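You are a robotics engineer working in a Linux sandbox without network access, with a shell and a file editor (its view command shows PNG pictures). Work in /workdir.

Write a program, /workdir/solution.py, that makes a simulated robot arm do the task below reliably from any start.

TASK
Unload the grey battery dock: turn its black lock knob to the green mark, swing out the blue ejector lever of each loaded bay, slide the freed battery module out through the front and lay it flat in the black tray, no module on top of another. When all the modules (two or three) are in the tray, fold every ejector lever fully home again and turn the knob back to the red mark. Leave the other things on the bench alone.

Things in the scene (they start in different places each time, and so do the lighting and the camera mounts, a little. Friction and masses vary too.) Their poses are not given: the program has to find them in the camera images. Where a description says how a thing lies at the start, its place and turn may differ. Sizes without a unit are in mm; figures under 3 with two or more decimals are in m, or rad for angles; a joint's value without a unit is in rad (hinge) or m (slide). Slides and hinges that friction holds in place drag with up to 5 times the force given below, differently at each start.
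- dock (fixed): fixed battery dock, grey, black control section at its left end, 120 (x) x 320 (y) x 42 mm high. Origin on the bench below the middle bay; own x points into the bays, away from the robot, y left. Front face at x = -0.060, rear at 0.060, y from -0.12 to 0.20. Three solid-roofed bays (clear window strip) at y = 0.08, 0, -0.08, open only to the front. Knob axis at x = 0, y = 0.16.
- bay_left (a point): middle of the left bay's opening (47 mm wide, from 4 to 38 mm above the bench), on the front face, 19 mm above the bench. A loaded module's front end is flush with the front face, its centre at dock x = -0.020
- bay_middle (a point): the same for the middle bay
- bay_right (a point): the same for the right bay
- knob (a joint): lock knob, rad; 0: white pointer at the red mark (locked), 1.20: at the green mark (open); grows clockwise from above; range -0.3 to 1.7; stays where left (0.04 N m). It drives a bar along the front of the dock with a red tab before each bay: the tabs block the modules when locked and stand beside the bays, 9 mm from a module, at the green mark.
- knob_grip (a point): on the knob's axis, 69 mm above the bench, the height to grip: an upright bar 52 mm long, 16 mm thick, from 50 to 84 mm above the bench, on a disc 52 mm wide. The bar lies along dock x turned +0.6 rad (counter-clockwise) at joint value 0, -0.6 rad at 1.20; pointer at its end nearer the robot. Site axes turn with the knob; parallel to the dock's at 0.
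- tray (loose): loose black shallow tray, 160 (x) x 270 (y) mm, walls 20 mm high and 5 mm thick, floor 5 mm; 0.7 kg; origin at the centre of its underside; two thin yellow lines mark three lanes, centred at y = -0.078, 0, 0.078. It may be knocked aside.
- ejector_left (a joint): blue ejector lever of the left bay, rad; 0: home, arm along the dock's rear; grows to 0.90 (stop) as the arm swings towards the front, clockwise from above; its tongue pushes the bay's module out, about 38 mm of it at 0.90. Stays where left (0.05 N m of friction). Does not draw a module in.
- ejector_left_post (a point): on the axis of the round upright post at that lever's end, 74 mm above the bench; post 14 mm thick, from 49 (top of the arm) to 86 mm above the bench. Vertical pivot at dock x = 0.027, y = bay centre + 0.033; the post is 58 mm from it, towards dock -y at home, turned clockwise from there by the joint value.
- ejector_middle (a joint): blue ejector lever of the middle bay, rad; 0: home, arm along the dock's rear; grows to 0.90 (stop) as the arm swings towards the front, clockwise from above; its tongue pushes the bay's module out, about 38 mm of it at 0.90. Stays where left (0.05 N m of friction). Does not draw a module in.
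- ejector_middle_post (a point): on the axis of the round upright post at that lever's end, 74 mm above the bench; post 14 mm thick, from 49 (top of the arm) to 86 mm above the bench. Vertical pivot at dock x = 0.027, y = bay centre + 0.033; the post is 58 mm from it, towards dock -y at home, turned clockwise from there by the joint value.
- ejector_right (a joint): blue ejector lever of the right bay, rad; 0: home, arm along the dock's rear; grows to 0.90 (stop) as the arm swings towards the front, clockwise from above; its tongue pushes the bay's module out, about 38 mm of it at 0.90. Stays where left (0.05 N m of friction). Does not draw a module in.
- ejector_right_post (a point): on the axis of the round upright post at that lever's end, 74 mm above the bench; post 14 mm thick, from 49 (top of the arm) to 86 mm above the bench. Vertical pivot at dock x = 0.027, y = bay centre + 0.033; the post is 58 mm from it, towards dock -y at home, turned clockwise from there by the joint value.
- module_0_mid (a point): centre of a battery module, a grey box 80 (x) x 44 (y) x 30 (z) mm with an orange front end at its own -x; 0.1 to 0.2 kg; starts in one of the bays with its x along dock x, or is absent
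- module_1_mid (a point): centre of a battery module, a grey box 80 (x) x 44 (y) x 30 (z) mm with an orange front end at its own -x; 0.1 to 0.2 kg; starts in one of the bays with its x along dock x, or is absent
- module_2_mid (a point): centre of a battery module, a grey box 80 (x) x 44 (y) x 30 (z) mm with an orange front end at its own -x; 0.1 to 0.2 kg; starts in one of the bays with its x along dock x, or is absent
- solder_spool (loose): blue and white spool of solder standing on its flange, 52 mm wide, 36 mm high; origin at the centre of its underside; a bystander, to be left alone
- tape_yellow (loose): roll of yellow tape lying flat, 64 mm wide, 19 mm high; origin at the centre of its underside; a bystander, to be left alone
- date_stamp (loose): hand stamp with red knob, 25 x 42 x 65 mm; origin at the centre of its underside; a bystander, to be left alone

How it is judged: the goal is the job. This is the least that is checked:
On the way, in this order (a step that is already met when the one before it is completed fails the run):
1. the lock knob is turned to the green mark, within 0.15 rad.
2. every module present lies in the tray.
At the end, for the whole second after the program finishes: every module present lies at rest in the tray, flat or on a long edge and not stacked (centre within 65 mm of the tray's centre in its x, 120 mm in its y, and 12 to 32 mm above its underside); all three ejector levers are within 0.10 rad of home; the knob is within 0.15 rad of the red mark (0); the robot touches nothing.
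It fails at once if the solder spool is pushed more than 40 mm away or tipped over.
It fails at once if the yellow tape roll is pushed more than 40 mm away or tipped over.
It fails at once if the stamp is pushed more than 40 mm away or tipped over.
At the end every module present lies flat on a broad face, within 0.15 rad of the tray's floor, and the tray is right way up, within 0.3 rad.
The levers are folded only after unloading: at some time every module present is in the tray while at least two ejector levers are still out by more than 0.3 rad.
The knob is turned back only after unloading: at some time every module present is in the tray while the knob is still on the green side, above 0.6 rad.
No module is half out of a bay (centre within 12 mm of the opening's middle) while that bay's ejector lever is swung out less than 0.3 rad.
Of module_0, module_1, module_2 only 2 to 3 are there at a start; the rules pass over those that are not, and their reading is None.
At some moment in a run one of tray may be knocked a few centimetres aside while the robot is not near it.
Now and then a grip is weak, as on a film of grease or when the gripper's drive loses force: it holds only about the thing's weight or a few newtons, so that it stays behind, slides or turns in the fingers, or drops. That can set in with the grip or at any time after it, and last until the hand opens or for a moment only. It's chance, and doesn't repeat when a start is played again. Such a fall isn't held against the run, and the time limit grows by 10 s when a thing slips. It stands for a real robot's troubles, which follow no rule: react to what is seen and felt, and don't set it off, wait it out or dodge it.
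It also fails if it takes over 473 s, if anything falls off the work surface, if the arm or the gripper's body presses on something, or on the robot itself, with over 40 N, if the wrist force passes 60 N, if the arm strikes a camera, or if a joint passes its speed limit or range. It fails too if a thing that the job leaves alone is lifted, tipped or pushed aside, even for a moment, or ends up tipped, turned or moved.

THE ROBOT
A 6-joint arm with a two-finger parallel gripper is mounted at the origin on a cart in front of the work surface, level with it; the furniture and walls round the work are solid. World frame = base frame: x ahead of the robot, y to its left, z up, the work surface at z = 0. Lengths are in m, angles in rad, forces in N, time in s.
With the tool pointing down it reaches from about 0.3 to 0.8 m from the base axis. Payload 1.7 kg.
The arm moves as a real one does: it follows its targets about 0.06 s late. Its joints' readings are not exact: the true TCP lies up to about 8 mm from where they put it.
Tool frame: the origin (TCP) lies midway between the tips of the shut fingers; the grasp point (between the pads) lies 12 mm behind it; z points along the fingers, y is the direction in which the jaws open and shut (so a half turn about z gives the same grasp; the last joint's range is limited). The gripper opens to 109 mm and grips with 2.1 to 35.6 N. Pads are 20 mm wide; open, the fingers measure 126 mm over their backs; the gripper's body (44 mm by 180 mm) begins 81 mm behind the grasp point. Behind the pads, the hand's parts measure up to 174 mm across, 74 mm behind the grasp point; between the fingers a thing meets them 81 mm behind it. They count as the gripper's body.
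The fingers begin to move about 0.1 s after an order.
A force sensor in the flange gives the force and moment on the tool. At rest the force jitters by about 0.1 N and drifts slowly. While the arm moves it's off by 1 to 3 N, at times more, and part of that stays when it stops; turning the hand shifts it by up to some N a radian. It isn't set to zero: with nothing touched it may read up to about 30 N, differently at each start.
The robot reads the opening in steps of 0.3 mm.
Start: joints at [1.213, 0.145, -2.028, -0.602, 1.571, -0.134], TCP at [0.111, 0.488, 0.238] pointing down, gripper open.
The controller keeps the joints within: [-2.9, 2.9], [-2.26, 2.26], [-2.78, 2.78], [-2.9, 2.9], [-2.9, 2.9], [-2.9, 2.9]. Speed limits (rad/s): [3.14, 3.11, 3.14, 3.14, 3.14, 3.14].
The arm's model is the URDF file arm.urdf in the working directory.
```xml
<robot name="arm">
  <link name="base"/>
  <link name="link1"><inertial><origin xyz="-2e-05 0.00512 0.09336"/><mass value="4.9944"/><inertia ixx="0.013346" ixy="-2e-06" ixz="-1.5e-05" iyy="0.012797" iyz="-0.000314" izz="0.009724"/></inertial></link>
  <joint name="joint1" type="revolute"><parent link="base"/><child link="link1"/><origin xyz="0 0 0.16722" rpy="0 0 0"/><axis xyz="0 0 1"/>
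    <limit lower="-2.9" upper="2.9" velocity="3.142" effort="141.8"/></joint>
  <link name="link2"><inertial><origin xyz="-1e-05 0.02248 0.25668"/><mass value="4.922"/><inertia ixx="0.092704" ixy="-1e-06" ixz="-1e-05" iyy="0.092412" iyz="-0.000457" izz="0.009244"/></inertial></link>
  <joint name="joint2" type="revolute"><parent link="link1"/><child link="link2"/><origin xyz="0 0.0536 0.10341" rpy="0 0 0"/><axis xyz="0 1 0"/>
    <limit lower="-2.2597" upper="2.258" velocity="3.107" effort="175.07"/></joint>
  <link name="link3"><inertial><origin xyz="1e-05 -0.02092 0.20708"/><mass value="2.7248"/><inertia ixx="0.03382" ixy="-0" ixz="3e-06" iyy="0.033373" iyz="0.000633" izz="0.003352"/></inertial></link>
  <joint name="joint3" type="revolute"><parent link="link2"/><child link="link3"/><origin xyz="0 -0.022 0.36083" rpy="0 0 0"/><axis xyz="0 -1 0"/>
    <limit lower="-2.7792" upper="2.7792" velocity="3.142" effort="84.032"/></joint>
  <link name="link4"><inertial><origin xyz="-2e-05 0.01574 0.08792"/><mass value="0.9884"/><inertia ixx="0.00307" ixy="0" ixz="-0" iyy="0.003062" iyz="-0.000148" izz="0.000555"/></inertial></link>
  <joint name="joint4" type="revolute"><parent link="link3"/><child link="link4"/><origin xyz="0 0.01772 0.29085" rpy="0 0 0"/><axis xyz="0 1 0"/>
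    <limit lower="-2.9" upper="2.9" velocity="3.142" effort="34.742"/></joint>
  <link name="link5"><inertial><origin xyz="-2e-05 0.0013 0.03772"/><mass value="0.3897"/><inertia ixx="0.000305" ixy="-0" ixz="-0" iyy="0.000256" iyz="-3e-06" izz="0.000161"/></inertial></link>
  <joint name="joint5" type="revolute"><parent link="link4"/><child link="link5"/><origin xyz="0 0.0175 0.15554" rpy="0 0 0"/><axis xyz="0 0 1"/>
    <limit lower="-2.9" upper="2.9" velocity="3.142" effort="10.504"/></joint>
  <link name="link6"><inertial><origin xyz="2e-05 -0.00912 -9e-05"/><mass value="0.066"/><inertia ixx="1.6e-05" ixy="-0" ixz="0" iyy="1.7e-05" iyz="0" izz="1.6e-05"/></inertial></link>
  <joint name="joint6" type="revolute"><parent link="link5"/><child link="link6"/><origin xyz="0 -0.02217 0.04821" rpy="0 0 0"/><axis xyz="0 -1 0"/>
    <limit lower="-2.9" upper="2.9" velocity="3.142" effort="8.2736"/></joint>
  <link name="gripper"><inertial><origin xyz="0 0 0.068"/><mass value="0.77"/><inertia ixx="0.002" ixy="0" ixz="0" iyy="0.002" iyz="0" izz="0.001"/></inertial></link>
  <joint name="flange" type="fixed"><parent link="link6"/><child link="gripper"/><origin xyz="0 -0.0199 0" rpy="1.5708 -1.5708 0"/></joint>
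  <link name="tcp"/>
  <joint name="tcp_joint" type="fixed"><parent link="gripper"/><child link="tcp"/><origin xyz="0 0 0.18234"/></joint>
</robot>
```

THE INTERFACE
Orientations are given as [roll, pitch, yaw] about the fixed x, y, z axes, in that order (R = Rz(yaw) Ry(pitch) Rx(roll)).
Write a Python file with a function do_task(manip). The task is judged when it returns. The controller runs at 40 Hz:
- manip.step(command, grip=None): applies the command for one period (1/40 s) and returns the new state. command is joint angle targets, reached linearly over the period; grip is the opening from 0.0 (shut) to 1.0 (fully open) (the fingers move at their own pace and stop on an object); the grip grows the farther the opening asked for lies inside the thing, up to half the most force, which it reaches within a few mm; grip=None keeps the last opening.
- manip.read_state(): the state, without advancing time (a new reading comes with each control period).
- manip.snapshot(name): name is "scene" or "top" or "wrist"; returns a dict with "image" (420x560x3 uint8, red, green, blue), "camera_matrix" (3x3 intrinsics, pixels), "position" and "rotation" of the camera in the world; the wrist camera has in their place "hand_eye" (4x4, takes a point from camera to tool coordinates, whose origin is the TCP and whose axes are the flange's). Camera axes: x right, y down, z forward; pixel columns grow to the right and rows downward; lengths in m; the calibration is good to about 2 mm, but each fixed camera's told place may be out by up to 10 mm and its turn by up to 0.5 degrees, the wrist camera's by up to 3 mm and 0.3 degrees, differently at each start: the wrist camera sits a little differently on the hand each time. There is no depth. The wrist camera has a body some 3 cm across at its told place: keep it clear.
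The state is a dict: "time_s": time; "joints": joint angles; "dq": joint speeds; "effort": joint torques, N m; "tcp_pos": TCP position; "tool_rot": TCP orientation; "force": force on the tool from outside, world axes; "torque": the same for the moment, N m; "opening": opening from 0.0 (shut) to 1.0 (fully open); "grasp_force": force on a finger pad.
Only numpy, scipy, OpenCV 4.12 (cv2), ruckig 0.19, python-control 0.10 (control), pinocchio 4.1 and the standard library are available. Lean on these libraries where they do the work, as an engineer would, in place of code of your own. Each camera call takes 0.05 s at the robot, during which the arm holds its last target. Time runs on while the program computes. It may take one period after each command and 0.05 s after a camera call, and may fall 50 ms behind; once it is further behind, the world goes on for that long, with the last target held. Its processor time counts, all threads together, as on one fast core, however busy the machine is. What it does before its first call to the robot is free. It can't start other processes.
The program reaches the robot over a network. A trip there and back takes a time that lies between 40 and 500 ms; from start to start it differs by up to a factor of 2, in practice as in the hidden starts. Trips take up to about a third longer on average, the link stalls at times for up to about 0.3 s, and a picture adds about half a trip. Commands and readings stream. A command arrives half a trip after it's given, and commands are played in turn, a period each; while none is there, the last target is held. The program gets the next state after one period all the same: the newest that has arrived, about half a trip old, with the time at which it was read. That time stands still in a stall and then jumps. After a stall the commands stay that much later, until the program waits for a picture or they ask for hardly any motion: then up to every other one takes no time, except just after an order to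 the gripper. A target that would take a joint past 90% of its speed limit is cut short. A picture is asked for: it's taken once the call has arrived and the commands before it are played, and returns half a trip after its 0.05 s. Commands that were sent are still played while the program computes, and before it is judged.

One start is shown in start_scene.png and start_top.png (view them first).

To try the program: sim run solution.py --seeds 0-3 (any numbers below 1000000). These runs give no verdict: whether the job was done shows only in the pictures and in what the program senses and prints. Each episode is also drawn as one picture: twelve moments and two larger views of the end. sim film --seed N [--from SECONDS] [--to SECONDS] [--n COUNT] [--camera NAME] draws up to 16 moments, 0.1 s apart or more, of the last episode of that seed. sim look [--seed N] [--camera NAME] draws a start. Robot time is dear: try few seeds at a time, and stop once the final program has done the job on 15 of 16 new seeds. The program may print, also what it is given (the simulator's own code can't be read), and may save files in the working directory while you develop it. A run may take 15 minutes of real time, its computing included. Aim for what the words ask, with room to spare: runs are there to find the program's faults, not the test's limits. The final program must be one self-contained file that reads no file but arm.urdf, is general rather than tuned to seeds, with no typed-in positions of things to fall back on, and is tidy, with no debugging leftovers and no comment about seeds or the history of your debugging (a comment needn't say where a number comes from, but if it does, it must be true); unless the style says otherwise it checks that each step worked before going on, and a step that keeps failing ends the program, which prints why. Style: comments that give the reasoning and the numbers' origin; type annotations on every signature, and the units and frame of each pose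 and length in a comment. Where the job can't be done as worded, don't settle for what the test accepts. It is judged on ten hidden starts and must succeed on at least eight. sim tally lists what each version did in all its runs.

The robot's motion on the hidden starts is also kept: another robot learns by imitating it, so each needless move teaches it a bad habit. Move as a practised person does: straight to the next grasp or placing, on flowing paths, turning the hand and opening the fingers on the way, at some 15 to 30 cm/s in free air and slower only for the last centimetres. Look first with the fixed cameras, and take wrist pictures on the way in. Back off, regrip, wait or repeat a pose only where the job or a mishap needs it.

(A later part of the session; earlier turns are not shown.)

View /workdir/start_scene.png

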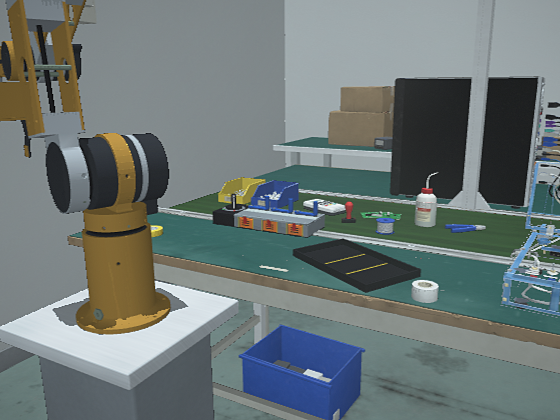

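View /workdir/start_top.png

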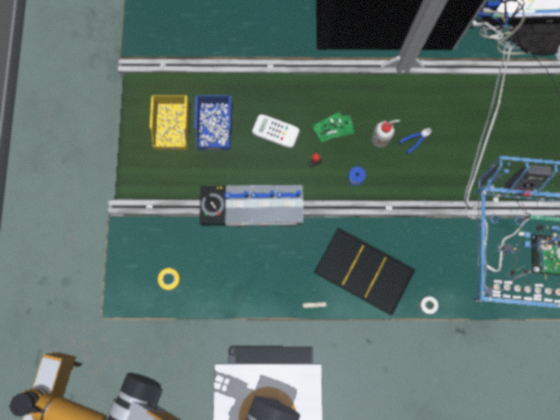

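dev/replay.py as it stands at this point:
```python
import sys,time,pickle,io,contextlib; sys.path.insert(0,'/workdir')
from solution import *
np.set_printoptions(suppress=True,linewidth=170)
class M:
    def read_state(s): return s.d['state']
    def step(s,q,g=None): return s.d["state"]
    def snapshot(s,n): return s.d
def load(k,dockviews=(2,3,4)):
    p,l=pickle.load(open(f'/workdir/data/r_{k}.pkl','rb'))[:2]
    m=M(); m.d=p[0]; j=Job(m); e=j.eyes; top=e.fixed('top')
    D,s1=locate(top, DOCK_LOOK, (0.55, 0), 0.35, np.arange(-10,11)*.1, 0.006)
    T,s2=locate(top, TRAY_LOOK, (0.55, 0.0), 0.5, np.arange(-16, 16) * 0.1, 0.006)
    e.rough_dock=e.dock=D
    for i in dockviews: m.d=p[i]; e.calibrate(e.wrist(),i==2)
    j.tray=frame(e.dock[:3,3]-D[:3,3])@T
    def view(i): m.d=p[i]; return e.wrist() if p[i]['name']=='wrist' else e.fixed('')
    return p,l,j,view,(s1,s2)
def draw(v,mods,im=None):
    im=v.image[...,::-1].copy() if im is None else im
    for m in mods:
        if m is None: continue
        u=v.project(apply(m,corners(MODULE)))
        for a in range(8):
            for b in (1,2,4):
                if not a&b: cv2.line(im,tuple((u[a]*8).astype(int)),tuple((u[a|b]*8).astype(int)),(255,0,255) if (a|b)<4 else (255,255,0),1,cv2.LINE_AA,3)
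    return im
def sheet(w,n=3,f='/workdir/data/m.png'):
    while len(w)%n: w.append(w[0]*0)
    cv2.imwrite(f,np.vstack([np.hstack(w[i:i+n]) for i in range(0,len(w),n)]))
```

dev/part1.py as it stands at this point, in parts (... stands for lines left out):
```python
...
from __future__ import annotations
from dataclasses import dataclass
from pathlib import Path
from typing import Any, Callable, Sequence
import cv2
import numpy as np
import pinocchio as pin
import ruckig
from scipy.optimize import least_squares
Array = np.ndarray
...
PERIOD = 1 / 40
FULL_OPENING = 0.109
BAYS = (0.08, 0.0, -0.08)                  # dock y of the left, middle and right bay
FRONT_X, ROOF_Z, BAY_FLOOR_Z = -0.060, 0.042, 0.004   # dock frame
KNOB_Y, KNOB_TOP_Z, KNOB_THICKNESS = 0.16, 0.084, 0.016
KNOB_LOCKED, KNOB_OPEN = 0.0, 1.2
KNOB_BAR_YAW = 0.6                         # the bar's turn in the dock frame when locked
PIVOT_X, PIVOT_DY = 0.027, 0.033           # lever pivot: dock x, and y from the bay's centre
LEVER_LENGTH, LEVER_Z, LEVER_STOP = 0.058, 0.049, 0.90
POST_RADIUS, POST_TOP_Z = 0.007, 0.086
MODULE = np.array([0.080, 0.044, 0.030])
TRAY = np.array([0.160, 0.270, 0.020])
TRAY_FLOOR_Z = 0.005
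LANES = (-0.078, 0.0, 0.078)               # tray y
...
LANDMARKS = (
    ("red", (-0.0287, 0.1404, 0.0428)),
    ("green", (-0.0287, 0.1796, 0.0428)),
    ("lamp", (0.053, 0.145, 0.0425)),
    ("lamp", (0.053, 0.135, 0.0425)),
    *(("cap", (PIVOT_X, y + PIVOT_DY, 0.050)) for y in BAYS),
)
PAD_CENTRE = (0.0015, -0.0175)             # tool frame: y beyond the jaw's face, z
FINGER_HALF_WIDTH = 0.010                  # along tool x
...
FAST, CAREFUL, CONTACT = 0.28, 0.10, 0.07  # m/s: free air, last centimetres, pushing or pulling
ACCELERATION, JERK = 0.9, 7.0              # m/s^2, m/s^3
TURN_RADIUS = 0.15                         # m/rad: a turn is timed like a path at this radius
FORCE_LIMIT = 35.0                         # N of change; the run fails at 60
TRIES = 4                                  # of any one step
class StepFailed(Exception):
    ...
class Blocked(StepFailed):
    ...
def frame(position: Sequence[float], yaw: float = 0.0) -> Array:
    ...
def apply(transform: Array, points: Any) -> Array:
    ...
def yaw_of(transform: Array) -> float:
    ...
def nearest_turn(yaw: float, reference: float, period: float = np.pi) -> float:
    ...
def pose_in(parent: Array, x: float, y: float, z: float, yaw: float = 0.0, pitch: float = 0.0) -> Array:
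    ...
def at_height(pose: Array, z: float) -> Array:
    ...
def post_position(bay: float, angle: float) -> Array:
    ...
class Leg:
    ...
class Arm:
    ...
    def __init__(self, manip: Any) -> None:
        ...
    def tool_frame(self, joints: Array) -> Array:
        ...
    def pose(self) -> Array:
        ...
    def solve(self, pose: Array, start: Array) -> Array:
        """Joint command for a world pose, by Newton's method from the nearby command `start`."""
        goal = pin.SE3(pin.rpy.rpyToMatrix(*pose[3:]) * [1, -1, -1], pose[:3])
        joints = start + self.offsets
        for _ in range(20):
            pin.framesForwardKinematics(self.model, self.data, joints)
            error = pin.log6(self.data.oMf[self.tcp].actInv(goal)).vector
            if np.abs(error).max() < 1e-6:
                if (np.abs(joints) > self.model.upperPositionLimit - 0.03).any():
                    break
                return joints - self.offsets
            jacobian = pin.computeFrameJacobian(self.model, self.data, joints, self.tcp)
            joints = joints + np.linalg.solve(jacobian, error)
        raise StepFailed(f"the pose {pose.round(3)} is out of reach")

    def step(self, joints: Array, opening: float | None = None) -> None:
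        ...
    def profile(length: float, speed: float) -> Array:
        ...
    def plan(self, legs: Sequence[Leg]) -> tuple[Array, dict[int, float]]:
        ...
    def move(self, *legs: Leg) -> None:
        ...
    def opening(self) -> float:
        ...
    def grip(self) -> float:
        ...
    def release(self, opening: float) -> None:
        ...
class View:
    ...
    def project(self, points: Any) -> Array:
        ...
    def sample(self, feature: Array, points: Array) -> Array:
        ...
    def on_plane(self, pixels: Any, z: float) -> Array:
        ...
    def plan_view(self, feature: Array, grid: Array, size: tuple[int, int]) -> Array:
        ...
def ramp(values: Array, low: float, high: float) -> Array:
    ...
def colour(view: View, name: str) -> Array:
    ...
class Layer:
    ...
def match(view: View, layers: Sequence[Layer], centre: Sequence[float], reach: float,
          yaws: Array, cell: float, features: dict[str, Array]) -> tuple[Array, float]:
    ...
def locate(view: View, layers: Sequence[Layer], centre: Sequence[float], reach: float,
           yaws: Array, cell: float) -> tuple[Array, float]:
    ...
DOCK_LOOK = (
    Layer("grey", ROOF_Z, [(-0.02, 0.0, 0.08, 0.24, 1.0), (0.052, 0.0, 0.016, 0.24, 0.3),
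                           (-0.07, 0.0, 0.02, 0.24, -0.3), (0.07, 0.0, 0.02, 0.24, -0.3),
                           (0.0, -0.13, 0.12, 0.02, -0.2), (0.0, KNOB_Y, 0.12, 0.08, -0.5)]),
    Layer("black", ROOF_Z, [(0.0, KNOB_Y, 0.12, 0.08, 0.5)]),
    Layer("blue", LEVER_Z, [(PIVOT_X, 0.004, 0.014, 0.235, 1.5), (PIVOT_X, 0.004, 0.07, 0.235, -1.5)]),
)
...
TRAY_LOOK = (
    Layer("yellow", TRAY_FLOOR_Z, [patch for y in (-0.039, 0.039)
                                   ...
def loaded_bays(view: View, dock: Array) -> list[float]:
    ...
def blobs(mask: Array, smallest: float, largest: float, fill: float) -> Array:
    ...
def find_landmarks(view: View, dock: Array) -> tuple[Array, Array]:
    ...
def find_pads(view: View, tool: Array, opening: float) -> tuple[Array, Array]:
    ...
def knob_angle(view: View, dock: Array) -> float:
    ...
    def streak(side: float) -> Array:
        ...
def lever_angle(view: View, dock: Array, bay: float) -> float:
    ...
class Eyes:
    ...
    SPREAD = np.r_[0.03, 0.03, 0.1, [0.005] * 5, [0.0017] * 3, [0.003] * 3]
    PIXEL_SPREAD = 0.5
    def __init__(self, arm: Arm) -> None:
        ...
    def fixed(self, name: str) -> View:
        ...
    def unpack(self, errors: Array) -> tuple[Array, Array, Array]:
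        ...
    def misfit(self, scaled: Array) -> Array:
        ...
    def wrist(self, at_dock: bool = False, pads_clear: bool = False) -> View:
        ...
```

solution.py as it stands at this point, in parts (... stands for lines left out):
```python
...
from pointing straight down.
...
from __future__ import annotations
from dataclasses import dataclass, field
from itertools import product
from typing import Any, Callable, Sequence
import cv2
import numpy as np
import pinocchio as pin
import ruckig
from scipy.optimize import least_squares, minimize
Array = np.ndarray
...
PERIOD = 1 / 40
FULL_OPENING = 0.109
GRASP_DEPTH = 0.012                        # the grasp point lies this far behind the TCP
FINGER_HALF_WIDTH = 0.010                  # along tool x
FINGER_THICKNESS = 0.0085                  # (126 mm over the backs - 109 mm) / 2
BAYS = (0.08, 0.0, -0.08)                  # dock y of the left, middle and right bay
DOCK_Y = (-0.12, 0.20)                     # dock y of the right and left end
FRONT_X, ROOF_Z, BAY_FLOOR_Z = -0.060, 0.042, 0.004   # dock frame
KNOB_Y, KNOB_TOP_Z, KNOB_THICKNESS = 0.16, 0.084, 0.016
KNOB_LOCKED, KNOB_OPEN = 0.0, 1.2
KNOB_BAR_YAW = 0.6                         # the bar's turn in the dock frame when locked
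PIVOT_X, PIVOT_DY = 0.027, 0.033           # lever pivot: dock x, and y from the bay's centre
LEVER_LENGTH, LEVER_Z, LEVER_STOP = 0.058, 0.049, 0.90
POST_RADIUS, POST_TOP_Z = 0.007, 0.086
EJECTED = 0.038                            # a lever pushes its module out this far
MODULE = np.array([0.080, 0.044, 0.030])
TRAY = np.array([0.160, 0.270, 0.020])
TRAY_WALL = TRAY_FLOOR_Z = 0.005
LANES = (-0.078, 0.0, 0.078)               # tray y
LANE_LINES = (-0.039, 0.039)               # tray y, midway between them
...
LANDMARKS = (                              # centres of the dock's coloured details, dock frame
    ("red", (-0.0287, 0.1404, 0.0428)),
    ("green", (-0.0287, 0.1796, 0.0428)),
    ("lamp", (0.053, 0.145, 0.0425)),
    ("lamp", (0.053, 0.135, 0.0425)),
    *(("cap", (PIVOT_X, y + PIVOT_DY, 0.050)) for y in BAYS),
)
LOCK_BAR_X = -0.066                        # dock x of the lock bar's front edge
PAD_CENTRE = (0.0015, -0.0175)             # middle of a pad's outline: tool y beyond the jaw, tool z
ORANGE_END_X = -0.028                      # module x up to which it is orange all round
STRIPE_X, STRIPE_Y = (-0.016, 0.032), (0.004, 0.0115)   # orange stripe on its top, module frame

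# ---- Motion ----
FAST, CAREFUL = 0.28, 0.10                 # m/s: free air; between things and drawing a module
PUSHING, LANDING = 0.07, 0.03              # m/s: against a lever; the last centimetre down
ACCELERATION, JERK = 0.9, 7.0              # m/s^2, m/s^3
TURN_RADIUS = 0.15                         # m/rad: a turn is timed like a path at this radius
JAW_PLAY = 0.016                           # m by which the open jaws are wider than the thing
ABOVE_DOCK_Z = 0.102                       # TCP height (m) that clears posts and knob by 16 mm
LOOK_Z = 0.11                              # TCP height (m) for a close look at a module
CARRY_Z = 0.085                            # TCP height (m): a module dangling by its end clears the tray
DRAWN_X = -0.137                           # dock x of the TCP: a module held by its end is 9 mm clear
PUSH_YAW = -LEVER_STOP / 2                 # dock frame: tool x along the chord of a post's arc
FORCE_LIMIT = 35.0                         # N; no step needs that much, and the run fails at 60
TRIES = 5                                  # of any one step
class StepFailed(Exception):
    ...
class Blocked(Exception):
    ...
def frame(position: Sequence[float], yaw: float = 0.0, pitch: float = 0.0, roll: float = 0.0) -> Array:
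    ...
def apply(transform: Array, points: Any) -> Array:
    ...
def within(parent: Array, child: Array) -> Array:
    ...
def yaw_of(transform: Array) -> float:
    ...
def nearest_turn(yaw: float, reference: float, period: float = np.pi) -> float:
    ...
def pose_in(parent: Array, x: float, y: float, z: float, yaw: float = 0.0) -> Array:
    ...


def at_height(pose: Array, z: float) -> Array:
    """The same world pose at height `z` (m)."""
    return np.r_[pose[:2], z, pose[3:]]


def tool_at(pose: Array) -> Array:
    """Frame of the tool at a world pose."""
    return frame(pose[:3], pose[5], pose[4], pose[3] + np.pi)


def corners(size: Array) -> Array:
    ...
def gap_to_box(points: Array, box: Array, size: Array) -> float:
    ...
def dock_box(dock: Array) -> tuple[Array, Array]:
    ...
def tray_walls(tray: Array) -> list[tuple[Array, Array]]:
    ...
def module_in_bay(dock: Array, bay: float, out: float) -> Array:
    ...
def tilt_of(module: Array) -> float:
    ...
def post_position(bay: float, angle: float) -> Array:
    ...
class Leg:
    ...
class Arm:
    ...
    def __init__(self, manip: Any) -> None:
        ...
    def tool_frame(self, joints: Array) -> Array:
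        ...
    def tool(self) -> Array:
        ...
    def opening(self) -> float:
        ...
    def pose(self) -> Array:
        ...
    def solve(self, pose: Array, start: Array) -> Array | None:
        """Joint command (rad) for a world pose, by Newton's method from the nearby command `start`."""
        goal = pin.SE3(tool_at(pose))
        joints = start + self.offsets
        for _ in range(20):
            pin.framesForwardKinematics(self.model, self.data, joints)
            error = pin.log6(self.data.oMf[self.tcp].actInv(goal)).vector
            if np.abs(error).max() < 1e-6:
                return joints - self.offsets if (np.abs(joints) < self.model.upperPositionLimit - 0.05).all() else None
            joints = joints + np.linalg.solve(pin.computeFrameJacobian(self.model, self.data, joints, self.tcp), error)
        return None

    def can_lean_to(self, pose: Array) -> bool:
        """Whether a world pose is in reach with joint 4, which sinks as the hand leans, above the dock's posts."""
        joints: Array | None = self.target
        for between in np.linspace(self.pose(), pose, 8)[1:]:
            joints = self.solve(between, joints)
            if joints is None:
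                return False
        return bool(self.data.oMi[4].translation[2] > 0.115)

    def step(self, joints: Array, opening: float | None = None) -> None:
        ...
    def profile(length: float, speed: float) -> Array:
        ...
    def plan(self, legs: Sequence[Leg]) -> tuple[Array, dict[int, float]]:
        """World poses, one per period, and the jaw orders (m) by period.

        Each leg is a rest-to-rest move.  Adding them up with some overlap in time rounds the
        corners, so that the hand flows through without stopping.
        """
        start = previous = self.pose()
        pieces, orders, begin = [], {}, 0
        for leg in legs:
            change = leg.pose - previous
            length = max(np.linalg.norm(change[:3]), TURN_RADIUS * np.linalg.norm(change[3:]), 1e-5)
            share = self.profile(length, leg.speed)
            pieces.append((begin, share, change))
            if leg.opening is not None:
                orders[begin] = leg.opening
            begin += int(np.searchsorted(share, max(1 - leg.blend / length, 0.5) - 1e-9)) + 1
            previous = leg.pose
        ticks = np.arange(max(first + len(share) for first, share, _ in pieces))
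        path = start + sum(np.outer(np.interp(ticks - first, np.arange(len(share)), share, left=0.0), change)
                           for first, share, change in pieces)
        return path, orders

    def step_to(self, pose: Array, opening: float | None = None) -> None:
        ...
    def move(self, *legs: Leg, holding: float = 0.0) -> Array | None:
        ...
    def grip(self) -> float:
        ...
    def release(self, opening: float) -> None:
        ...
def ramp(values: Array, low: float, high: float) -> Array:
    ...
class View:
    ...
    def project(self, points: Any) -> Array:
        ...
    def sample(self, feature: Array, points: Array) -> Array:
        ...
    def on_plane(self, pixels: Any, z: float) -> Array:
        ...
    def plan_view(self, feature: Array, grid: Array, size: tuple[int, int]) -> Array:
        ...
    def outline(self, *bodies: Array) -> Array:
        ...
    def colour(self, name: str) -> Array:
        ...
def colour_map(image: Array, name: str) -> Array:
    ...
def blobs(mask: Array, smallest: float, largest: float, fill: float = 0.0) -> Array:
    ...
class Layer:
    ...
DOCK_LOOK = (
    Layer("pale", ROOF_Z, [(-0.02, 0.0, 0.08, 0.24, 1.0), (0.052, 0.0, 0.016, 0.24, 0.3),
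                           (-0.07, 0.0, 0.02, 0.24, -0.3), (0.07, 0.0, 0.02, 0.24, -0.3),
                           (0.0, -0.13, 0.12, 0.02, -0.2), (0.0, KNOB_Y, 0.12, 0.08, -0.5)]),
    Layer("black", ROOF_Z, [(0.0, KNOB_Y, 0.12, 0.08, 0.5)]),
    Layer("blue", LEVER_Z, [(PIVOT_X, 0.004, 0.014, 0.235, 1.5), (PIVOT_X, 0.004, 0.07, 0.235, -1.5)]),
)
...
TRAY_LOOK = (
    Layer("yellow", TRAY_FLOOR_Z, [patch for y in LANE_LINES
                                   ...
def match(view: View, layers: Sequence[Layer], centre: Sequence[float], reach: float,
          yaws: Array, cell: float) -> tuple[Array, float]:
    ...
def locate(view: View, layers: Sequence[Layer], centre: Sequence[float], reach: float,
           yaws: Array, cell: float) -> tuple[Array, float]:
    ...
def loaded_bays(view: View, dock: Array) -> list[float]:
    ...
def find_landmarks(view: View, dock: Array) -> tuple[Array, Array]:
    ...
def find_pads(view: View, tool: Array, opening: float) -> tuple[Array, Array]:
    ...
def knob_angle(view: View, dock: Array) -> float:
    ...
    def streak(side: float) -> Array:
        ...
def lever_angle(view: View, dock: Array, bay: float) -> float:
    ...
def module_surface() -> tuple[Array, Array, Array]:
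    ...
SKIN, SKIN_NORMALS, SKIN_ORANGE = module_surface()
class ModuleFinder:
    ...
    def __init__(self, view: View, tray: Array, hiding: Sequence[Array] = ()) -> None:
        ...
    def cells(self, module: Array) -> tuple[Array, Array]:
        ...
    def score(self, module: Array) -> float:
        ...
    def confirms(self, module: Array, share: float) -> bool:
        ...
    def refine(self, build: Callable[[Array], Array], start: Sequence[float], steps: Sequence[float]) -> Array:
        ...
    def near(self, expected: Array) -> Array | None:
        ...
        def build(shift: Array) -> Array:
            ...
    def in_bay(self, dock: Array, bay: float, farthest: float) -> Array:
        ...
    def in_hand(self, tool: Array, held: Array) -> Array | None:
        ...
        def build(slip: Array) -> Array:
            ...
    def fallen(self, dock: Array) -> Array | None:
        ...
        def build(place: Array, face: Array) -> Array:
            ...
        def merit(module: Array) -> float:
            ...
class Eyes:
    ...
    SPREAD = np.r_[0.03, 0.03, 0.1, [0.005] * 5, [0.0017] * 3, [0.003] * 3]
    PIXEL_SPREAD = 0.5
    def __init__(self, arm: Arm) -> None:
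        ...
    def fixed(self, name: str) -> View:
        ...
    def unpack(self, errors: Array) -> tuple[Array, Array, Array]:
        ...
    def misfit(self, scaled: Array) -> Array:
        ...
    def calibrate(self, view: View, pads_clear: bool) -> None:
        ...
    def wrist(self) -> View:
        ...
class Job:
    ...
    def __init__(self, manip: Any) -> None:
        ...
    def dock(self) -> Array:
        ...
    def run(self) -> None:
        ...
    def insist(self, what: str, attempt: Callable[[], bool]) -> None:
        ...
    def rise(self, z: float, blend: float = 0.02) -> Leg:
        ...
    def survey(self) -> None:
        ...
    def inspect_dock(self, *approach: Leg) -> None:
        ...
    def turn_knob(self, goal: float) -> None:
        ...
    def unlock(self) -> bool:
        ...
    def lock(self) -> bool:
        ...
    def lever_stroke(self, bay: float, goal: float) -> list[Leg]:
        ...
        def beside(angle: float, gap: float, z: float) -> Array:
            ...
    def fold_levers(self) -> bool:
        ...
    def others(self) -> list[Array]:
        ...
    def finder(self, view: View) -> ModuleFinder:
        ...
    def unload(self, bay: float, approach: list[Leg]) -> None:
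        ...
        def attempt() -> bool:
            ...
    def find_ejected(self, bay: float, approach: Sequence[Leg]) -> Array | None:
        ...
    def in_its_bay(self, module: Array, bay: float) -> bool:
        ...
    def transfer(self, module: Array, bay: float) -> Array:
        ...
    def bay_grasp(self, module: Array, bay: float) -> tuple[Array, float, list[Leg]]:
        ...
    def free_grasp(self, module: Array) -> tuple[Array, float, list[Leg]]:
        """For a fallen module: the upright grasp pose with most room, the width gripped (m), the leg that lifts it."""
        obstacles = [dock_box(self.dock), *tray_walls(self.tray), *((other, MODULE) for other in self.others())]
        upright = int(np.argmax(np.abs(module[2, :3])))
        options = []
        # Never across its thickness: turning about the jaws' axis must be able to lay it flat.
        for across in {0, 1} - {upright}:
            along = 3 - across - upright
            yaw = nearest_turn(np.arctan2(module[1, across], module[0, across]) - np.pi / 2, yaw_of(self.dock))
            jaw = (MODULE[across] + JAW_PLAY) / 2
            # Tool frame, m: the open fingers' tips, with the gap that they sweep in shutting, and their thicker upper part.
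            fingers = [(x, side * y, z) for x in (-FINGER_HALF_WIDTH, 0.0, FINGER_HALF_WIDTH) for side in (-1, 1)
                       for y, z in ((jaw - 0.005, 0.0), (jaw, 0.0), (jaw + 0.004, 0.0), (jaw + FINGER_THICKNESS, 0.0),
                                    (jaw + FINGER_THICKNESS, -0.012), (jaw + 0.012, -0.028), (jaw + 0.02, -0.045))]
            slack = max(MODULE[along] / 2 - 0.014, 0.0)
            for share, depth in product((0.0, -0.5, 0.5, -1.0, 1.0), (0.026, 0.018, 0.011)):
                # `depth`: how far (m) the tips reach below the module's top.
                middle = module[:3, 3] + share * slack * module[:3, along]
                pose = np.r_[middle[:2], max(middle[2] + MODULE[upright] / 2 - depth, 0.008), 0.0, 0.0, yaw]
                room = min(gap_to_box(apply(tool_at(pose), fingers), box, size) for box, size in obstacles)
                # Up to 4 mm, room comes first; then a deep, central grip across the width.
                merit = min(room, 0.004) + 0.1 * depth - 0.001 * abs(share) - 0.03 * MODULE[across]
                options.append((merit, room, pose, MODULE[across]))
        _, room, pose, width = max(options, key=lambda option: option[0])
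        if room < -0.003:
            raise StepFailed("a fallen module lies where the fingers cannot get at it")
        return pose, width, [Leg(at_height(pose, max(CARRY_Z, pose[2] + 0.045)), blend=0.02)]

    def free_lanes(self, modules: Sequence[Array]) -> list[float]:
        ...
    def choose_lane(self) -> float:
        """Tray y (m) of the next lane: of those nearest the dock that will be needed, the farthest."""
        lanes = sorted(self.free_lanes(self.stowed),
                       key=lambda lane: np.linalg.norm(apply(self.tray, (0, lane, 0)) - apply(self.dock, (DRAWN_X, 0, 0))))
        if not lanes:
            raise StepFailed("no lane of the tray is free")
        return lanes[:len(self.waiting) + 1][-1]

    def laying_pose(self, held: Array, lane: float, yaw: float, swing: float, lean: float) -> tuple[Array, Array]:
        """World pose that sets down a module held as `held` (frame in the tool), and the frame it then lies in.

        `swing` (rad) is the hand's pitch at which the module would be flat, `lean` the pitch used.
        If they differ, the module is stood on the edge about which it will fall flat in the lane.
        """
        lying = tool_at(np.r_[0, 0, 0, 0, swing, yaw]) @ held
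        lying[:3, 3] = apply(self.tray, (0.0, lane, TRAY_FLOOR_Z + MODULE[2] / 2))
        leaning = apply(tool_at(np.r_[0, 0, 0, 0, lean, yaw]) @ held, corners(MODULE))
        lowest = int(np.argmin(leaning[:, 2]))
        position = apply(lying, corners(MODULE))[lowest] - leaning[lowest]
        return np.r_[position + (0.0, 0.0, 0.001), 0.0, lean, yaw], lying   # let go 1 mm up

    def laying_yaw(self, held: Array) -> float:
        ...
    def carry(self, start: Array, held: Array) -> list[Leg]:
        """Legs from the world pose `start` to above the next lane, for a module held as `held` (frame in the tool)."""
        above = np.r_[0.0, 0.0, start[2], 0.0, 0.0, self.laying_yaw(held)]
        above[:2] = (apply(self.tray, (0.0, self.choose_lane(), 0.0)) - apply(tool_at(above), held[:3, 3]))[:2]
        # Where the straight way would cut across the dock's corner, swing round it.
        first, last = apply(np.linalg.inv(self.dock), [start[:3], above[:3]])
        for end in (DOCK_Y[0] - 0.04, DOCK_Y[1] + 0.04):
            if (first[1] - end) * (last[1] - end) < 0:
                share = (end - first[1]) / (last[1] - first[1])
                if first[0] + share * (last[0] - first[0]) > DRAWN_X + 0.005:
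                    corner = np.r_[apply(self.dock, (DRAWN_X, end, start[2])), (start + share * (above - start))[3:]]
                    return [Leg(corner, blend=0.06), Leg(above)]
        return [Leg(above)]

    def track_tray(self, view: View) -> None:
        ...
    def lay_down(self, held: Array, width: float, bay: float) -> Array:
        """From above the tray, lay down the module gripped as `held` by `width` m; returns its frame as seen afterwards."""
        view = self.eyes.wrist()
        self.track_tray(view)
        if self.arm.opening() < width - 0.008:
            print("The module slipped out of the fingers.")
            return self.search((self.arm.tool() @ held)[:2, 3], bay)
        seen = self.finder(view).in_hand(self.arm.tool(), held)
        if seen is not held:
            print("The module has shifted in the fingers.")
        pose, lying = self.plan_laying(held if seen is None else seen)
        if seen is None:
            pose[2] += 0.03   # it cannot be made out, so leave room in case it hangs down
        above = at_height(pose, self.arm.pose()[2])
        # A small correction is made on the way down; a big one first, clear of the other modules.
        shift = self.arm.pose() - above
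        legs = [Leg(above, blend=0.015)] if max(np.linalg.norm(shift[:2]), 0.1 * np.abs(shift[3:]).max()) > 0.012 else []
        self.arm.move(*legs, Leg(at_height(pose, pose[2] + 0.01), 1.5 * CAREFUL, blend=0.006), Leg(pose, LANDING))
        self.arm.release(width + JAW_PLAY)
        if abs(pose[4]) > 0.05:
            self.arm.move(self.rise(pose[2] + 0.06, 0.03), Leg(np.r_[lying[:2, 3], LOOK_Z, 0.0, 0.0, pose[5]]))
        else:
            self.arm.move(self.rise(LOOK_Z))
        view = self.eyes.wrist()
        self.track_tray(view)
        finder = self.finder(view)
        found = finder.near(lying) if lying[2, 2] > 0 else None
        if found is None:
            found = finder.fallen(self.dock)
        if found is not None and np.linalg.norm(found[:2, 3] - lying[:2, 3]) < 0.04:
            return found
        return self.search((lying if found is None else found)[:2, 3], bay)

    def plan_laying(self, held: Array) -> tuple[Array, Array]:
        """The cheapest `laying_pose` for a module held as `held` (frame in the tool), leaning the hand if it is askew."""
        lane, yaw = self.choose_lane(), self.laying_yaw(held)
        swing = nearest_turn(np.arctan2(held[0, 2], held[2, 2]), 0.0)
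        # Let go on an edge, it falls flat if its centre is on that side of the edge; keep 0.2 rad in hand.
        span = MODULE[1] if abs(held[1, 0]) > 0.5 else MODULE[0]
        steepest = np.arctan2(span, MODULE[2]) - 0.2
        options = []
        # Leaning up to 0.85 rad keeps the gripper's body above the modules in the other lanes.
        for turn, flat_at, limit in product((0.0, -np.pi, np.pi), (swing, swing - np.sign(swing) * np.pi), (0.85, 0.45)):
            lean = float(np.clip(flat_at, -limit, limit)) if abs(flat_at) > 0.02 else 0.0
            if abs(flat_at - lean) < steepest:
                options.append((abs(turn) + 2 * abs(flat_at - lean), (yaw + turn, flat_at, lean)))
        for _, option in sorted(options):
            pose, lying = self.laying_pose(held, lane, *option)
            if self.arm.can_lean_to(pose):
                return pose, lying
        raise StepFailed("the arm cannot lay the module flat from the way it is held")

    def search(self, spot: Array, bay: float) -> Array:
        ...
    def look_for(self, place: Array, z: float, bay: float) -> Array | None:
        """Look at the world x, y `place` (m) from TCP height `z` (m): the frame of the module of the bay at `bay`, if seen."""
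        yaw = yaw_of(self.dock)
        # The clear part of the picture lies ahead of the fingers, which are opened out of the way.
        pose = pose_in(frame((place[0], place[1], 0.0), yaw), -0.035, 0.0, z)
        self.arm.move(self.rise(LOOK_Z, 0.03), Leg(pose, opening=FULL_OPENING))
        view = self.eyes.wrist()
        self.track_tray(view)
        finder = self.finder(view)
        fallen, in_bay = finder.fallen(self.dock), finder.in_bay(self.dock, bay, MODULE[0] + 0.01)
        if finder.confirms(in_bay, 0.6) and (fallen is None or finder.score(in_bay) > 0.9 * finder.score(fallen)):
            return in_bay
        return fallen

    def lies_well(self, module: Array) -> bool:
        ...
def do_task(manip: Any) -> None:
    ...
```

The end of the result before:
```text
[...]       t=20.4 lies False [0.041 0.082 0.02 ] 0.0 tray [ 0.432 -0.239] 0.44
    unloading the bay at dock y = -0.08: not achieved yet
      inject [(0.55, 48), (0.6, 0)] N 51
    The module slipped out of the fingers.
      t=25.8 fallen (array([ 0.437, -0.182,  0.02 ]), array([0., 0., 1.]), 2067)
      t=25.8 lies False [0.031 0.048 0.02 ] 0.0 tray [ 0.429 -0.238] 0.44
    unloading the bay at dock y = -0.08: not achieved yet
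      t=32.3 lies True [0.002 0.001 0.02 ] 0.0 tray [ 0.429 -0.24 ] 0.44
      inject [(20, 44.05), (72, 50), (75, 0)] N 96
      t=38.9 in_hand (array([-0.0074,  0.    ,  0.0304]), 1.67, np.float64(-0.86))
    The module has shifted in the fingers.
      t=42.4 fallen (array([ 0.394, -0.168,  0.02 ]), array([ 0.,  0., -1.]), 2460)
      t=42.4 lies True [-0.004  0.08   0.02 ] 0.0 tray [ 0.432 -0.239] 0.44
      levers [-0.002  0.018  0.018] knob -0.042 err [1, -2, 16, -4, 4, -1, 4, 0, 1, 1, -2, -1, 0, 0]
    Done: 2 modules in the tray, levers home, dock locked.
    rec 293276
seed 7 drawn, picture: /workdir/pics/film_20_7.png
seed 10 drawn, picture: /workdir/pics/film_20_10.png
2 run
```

```bash
cd /workdir; python3 - <<'E'
import pickle,numpy as np
np.set_printoptions(suppress=True,linewidth=160)
for k in ('279144','301989','293276'):
    p,l,_=pickle.load(open(f'data/r_{k}.pkl','rb')); q=np.array([x[0] for x in l]); d=np.diff(q,axis=0)*40
    for i in np.nonzero(np.abs(d).max(1)>2.0)[0][::4]: print(k,i,l[i][2]['time_s'],d[i].round(1),q[i].round(2))
E
```

View /workdir/pics/film_20_7.png

```text
279144 815 23.3583 [ 0.2  0.6 -0.2 -1.4 -0.4  2. ] [-0.79  0.65 -2.37 -1.7   1.64 -0.24]
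279144 819 23.4583 [ 0.3  0.5 -0.1 -1.1 -0.6  2. ] [-0.76  0.71 -2.39 -1.83  1.59 -0.04]
279144 963 27.0583 [-0.3 -1.1  0.8  3.3  0.6 -0.1] [-0.71  0.68 -2.33 -1.64  1.49  0.36]
279144 967 27.1583 [-0.3 -0.7  1.4  3.9  0.6 -0.3] [-0.74  0.58 -2.22 -1.27  1.55  0.35]
279144 971 27.2583 [-0.2 -0.   1.8  3.6  0.5 -0.3] [-0.76  0.53 -2.06 -0.89  1.61  0.32]
279144 975 27.3583 [-0.2  0.5  2.   3.4  0.5 -0.4] [-0.78  0.55 -1.88 -0.54  1.66  0.28]
279144 979 27.4583 [-0.2  0.9  2.3  3.2  0.4 -0.4] [-0.8   0.61 -1.66 -0.21  1.7   0.25]
279144 983 27.5583 [-0.1  1.2  2.5  3.   0.3 -0.4] [-0.82  0.72 -1.42  0.11  1.74  0.21]
279144 987 27.6583 [-0.1  1.1  2.   2.2  0.2 -0.3] [-0.83  0.84 -1.19  0.38  1.76  0.17]
279144 1131 31.2583 [ 0.2 -1.  -1.9 -2.2 -0.7 -1. ] [-0.74  0.64 -1.33  0.28  1.53 -0.05]
279144 1135 31.3583 [ 0.1 -0.9 -1.9 -2.3 -0.4 -1.3] [-0.72  0.54 -1.52  0.06  1.47 -0.16]
279144 1139 31.4583 [ 0.  -0.7 -1.8 -2.4 -0.2 -1.5] [-0.72  0.46 -1.7  -0.17  1.44 -0.3 ]
279144 1143 31.5583 [-0.1 -0.5 -1.6 -2.4  0.1 -1.7] [-0.72  0.4  -1.87 -0.41  1.43 -0.45]
279144 1147 31.6583 [-0.3 -0.3 -1.3 -2.1  0.4 -1.7] [-0.74  0.35 -2.02 -0.64  1.46 -0.62]
279144 1300 36.5833 [-0.2  0.1  1.5  3.   0.5 -0.3] [-0.77  0.54 -2.   -0.76  1.64  0.32]
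279144 1304 36.6833 [-0.2  0.5  1.9  3.2  0.5 -0.4] [-0.79  0.56 -1.83 -0.45  1.69  0.29]
279144 1308 36.7833 [-0.1  0.8  1.9  2.8  0.3 -0.4] [-0.81  0.63 -1.64 -0.14  1.73  0.25]
279144 1386 38.7333 [ 0.1 -0.8 -1.6 -2.1 -0.2  0.3] [-0.82  0.69 -1.46  0.12  1.76  0.22]
279144 1390 38.8333 [ 0.1 -0.9 -1.9 -2.8 -0.4  0.4] [-0.81  0.6  -1.64 -0.12  1.73  0.25]
279144 1394 38.9333 [ 0.2 -0.6 -1.8 -3.  -0.5  0.4] [-0.79  0.52 -1.83 -0.42  1.68  0.29]
279144 1398 39.0333 [ 0.2 -0.1 -1.3 -2.6 -0.4  0.3] [-0.77  0.48 -1.99 -0.71  1.64  0.33]
279144 1952 54.7917 [ 0.9 -0.6  0.8  2.  -1.8  0.8] [-0.71  0.51 -2.48 -1.48  1.73 -1.19]
279144 1956 54.8917 [ 0.8 -0.3  1.   2.2 -1.6  0.9] [-0.62  0.46 -2.4  -1.27  1.56 -1.11]
279144 1960 54.9917 [ 0.7 -0.   1.1  2.3 -1.5  0.9] [-0.54  0.44 -2.3  -1.05  1.4  -1.02]
279144 1964 55.0917 [ 0.6  0.2  1.3  2.4 -1.3  1. ] [-0.47  0.45 -2.18 -0.81  1.26 -0.92]
279144 1968 55.1917 [ 0.5  0.5  1.3  2.4 -1.   1. ] [-0.41  0.48 -2.05 -0.57  1.13 -0.81]
279144 2095 58.3667 [-0.7 -0.6 -1.4 -2.1  1.2 -0.3] [-0.51  0.27 -2.09 -0.48  1.28 -0.76]
279144 2099 58.4667 [-0.7 -0.4 -1.3 -2.   1.1 -0.2] [-0.58  0.22 -2.23 -0.69  1.4  -0.79]
301989 1503 42.6833 [ 0.5 -0.3  0.9  2.1 -0.7  0.5] [-0.65  0.4  -2.5  -1.26  1.51 -0.75]
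301989 1507 42.7833 [ 0.6 -0.   1.6  3.  -0.9  0.8] [-0.6   0.38 -2.38 -1.02  1.44 -0.69]
301989 1511 42.875 [ 0.6  0.5  2.   3.2 -0.9  0.9] [-0.54  0.4  -2.2  -0.7   1.34 -0.6 ]
301989 1515 42.975 [ 0.4  0.8  2.   2.9 -0.6  0.9] [-0.49  0.46 -2.   -0.39  1.27 -0.51]
301989 1591 44.875 [-0.2 -0.8 -1.5 -2.   0.4 -0.6] [-0.45  0.52 -1.79 -0.1   1.22 -0.43]
301989 1595 44.9833 [-0.4 -0.8 -1.9 -2.8  0.7 -0.8] [-0.48  0.44 -1.96 -0.34  1.28 -0.51]
301989 1599 45.075 [-0.5 -0.5 -1.8 -2.9  0.9 -0.8] [-0.52  0.37 -2.15 -0.62  1.35 -0.59]
301989 1603 45.175 [-0.5 -0.1 -1.3 -2.4  0.8 -0.6] [-0.57  0.33 -2.31 -0.9   1.44 -0.66]
293276 1383 39.6917 [ 0.7 -0.2  1.   2.  -1.   0.8] [-0.54  0.42 -2.43 -1.19  1.45 -0.97]
293276 1387 39.7917 [ 0.8  0.1  1.5  2.7 -1.2  1.1] [-0.46  0.41 -2.32 -0.96  1.34 -0.88]
293276 1391 39.8917 [ 0.7  0.5  1.7  2.9 -1.   1.2] [-0.39  0.44 -2.16 -0.68  1.22 -0.77]
293276 1395 39.9917 [ 0.4  0.6  1.5  2.4 -0.7  1. ] [-0.33  0.49 -1.99 -0.4   1.13 -0.66]
293276 1466 41.7667 [-0.4 -0.7 -1.5 -2.4  0.8 -1. ] [-0.32  0.43 -1.95 -0.3   1.14 -0.66]
293276 1470 41.8667 [-0.6 -0.5 -1.6 -2.7  1.1 -1. ] [-0.37  0.37 -2.1  -0.56  1.23 -0.76]
293276 1474 41.9667 [-0.6 -0.1 -1.3 -2.4  1.2 -0.9] [-0.44  0.34 -2.25 -0.83  1.35 -0.86]
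```

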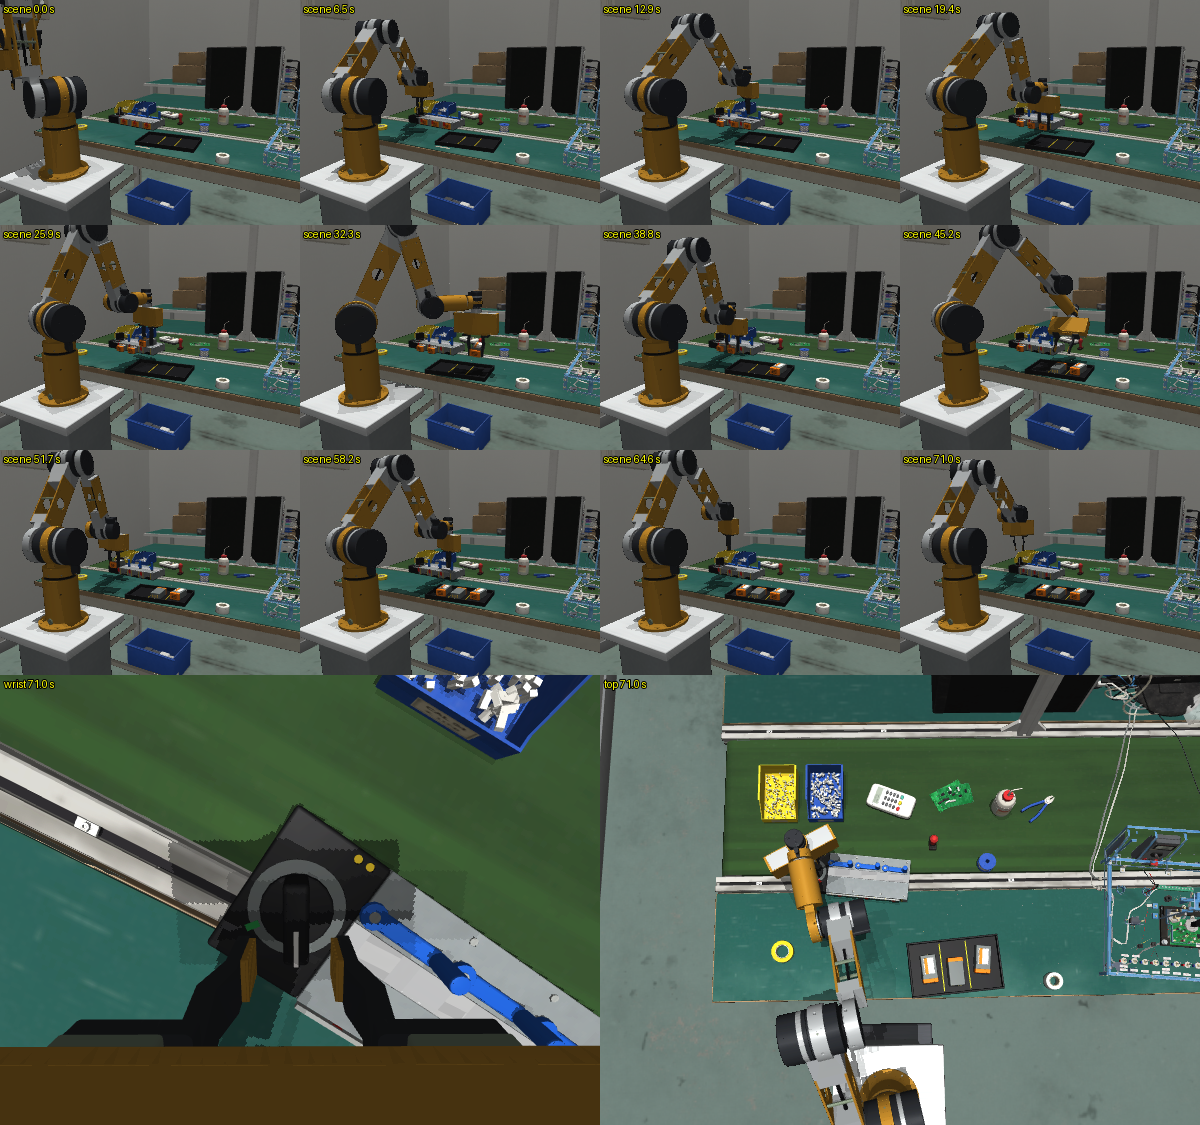

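```bash
cd /workdir; cat > dev/t7.py <<'E'
from replay import *
import glob
for f in glob.glob('data/r_*.pkl'):
    l=pickle.load(open(f,'rb'))[1]; q=np.array([x[0] for x in l]); i=q[:,2].argmin(); print(f,q[i,2].round(3),np.hypot(*l[min(i+15,len(l)-1)][2]['tcp_pos'][:2]).round(3))
p,l,j,view,sc=load('301989'); a=j.arm; a.offsets*=0
for z in (.008,.04,.07,.085,.11,.15,.26):
    q=l[700][0]
    for r in np.arange(.5,.2,-.002):
        n=a.solve(np.array([r,0,z,0,0,0]),q)
        if n is None: print(z,round(r+.002,3),q[2]); break
        q=n
E
python3 dev/t7.py
```

```text
data/r_280494.pkl -2.495 0.421
data/r_306238.pkl -2.402 0.448
data/r_301989.pkl -2.718 0.359
data/r_280361.pkl -2.247 0.483
data/r_293276.pkl -2.527 0.412
data/r_306845.pkl -2.325 0.471
data/r_301674.pkl -2.328 0.47
data/r_286372.pkl -2.39 0.451
data/r_279144.pkl -2.639 0.454
data/r_304685.pkl -2.372 0.445
data/r_291453.pkl -2.309 0.479
0.008 0.356 -2.726115447667346
0.04 0.36 -2.7286872608389983
0.07 0.36 -2.722476662470997
0.085 0.356 -2.7256070157989236
0.11 0.348 -2.722641432081614
0.15 0.32 -2.726827400708562
```

```bash
cd /workdir; python3 - <<'E'
s=open('solution.py').read()
def rep(a,b,n=1):
    global s
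    assert s.count(a)==n,a
    s=s.replace(a,b)
rep('''TURN_RADIUS = 0.15                         # m/rad: a turn is timed like a path at this radius
''','''TURN_RADIUS = 0.15                         # m/rad: a turn is timed like a path at this radius,
LEAN_RADIUS = 0.40                         # and a lean, which swings the whole wrist, at this one
NEAREST_REACH = 0.368                      # m from the base axis; low down, the elbow's limit is at 0.36
''')
rep("            length = max(np.linalg.norm(change[:3]), TURN_RADIUS * np.linalg.norm(change[3:]), 1e-5)",
"            length = max(np.linalg.norm(change[:3]), LEAN_RADIUS * np.linalg.norm(change[3:5]),\n                         TURN_RADIUS * abs(change[5]), 1e-5)")
rep("upperPositionLimit - 0.05","upperPositionLimit - 0.03")
rep('''def tool_at(pose''','''def in_reach(pose: Array) -> Array:
    """The same world pose, moved away from the base if it is too near for an upright hand."""
    return np.r_[pose[:2] * max(1.0, NEAREST_REACH / np.linalg.norm(pose[:2])), pose[2:]]


def tool_at(pose''')
rep('''    def can_lean_to(self, pose: Array) -> bool:
        """Whether a world pose is in reach with joint 4, which sinks as the hand leans, above the dock's posts."""
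        joints: Array | None = self.target
        for between in np.linspace(self.pose(), pose, 8)[1:]:
''','''    def can_lower_to(self, pose: Array) -> bool:
        """Whether the hand can go over and down to a world pose, with joint 4 (which a lean lowers) above the posts."""
        here = self.pose()
        above = at_height(pose, here[2])
        joints: Array | None = self.target
        for between in np.r_[np.linspace(here, above, 6)[1:], np.linspace(above, pose, 4)[1:]]:
''')
rep("self.arm.can_lean_to(pose)","self.arm.can_lower_to(pose)")
rep('''    def laying_pose(self, held: Array, lane: float, yaw: float, swing: float, lean: float) -> tuple[Array, Array]:
        """World pose that sets down a module held as `held` (frame in the tool), and the frame it then lies in.

        `swing` (rad)''','''    def laying_pose(self, held: Array, spot: tuple[float, float], yaw: float, swing: float,
                    lean: float) -> tuple[Array, Array]:
        """World pose that sets down a module held as `held` (frame in the tool), and the frame it then lies in.

        `spot` is the tray x, y (m) for its centre and `yaw` (rad) that of the hand.
        `swing` (rad)''')
rep("apply(self.tray, (0.0, lane, TRAY_FLOOR_Z + MODULE[2] / 2))","apply(self.tray, (*spot, TRAY_FLOOR_Z + MODULE[2] / 2))")
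rep('''        for turn, flat_at, limit in product((0.0, -np.pi, np.pi), (swing, swing - np.sign(swing) * np.pi), (0.85, 0.45)):
''','''        # Where the lane's middle is too near the base, go up to 26 of the 35 mm along it, or turn the hand round.
        for along, turn, flat_at, limit in product((0.0, -0.013, 0.013, -0.026, 0.026), (0.0, -np.pi, np.pi),
                                                   (swing, swing - np.sign(swing) * np.pi), (0.85, 0.45)):
''')
rep("options.append((abs(turn) + 2 * abs(flat_at - lean), (yaw + turn, flat_at, lean)))","cost = abs(turn) + 2 * abs(flat_at - lean) + 80 * abs(along)\n                options.append((cost, ((along, lane), yaw + turn, flat_at, lean)))")
rep("self.laying_pose(held, lane, *option)","self.laying_pose(held, *option)")
rep('''        # Where the straight way would cut''','''        above = in_reach(above)
        # Where the straight way would cut''')
rep("Leg(np.r_[lying[:2, 3], LOOK_Z, 0.0, 0.0, pose[5]]))","\n                          Leg(in_reach(np.r_[lying[:2, 3], LOOK_Z, 0.0, 0.0, pose[5]])))")
s=s.replace("0.03), \n","0.03),\n")
rep("pose = pose_in(frame((place[0], place[1], 0.0), yaw), -0.035, 0.0, z)","pose = in_reach(pose_in(frame((place[0], place[1], 0.0), yaw), -0.035, 0.0, z))")
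rep('''                # Up to 4 mm, room comes first''','''                room = min(room, float(np.linalg.norm(pose[:2])) - NEAREST_REACH + 0.006)
                # Up to 4 mm, room comes first''')
open('solution.py','w').write(s)
E
sed -i 's/can_lean_to/can_lower_to/g' dev/inj2.py
cat solution.py dev/rec.py > dev/run.py; sim run dev/run.py --seeds 7,11-15
```

```text
seed 7: ran (60.05 s, 0.64 s of it while the program computed)
  peaks (forces smoothed over 0.04 s; joint_speed as a share of its limit): {'wrist_N': 21.5, 'joint_speed': 0.55}
  printed:
      t=24.7 lies True [ 0.001 -0.078  0.02 ] 0.0 tray [ 0.372 -0.197] 0.1
      t=34.6 lies True [0.    0.001 0.02 ] 0.0 tray [ 0.372 -0.197] 0.1
      t=44.7 lies True [0.001 0.077 0.02 ] 0.0 tray [ 0.372 -0.196] 0.1
      levers [0.013 0.008 0.04 ] knob 0.003 err [-3, 0, -4, -3, 6, -3, 0, 2, -1, 0, 0, 0, 1, 1]
    Done: 3 modules in the tray, levers home, dock locked.
    rec 301989
seed 11: ran (59.18 s, 0.65 s of it while the program computed)
  peaks (forces smoothed over 0.04 s; joint_speed as a share of its limit): {'wrist_N': 24.38, 'joint_speed': 0.43}
  printed:
      t=24.3 lies True [-0.001 -0.078  0.02 ] 0.0 tray [ 0.406 -0.208] -0.13
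      t=34.1 lies True [0.001 0.    0.02 ] 0.0 tray [ 0.406 -0.208] -0.15
      t=44.1 lies True [0.001 0.078 0.02 ] 0.0 tray [ 0.4   -0.194] -0.13
      levers [0.013 0.01  0.008] knob -0.015 err [13, 6, -9, -4, 5, -2, 1, 1, 2, -1, -1, 2, 1, -1]
    Done: 3 modules in the tray, levers home, dock locked.
    rec 279097
seed 12: ran (48.58 s, 0.44 s of it while the program computed)
  peaks (forces smoothed over 0.04 s; joint_speed as a share of its limit): {'wrist_N': 13.59, 'joint_speed': 0.43}
  printed:
      t=23.3 lies True [-0.001  0.002  0.02 ] 0.0 tray [ 0.461 -0.377] 0.5
      t=34.8 lies True [-0.001  0.078  0.02 ] 0.0 tray [ 0.461 -0.377] 0.5
      levers [0.02  0.028 0.005] knob -0.022 err [-1, -7, 2, -4, 4, -1, -3, 1, -1, 0, 1, -1, 0, 0]
    Done: 2 modules in the tray, levers home, dock locked.
    rec 282843
seed 13: ran (63.57 s, 0.62 s of it while the program computed)
  peaks (forces smoothed over 0.04 s; joint_speed as a share of its limit): {'wrist_N': 13.25, 'joint_speed': 0.37}
  printed:
      t=25.5 lies True [-0.001 -0.077  0.02 ] 0.0 tray [ 0.46  -0.313] 0.03
      t=36.5 lies True [-0.001  0.001  0.02 ] 0.0 tray [ 0.46  -0.313] 0.03
      t=47.7 lies True [0.001 0.077 0.02 ] 0.0 tray [ 0.46  -0.312] 0.03
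      levers [ 0.02  -0.002  0.018] knob -0.007 err [-10, -5, 9, -4, 5, 0, 0, 0, 0, -2, 1, 3, -1, 0]
    Done: 3 modules in the tray, levers home, dock locked.
    rec 304061
seed 14: ran (60.37 s, 0.67 s of it while the program computed)
  peaks (forces smoothed over 0.04 s; joint_speed as a share of its limit): {'wrist_N': 21.94, 'joint_speed': 0.38}
  printed:
      t=24.5 lies True [ 0.002 -0.078  0.02 ] 0.0 tray [ 0.439 -0.295] 0.03
      t=34.8 lies True [-0.001  0.002  0.02 ] 0.0 tray [ 0.447 -0.325] 0.03
      t=45.0 lies True [0.001 0.078 0.02 ] 0.0 tray [ 0.447 -0.325] 0.03
      levers [0.015 0.013 0.   ] knob 0.0 err [0, -10, -2, -6, 2, 0, -4, 1, 1, -1, 0, 1, 0, -1]
    Done: 3 modules in the tray, levers home, dock locked.
    rec 279520
seed 15: ran (62.08 s, 0.72 s of it while the program computed)
  peaks (forces smoothed over 0.04 s; joint_speed as a share of its limit): {'wrist_N': 17.56, 'joint_speed': 0.45}
  printed:
      t=25.0 lies True [-0.001 -0.076  0.02 ] 0.0 tray [ 0.396 -0.279] 0.12
      t=35.6 lies True [-0.001  0.001  0.02 ] 0.0 tray [ 0.398 -0.279] 0.12
      t=46.5 lies True [0.    0.074 0.02 ] 0.0 tray [ 0.37  -0.282] 0.14
      levers [0.02  0.015 0.005] knob -0.005 err [2, -5, -3, -3, 5, -5, 0, 1, -1, 2, 1, -1, 2, -1]
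    Done: 3 modules in the tray, levers home, dock locked.
    rec 286064
seed 7 drawn, picture: /workdir/pics/film_26_7.png
seed 11 drawn, picture: /workdir/pics/film_26_11.png
seed 12 drawn, picture: /workdir/pics/film_26_12.png
seed 13 drawn, picture: /workdir/pics/film_26_13.png
seed 14 drawn, picture: /workdir/pics/film_26_14.png
seed 15 drawn, picture: /workdir/pics/film_26_15.png
6 run
```

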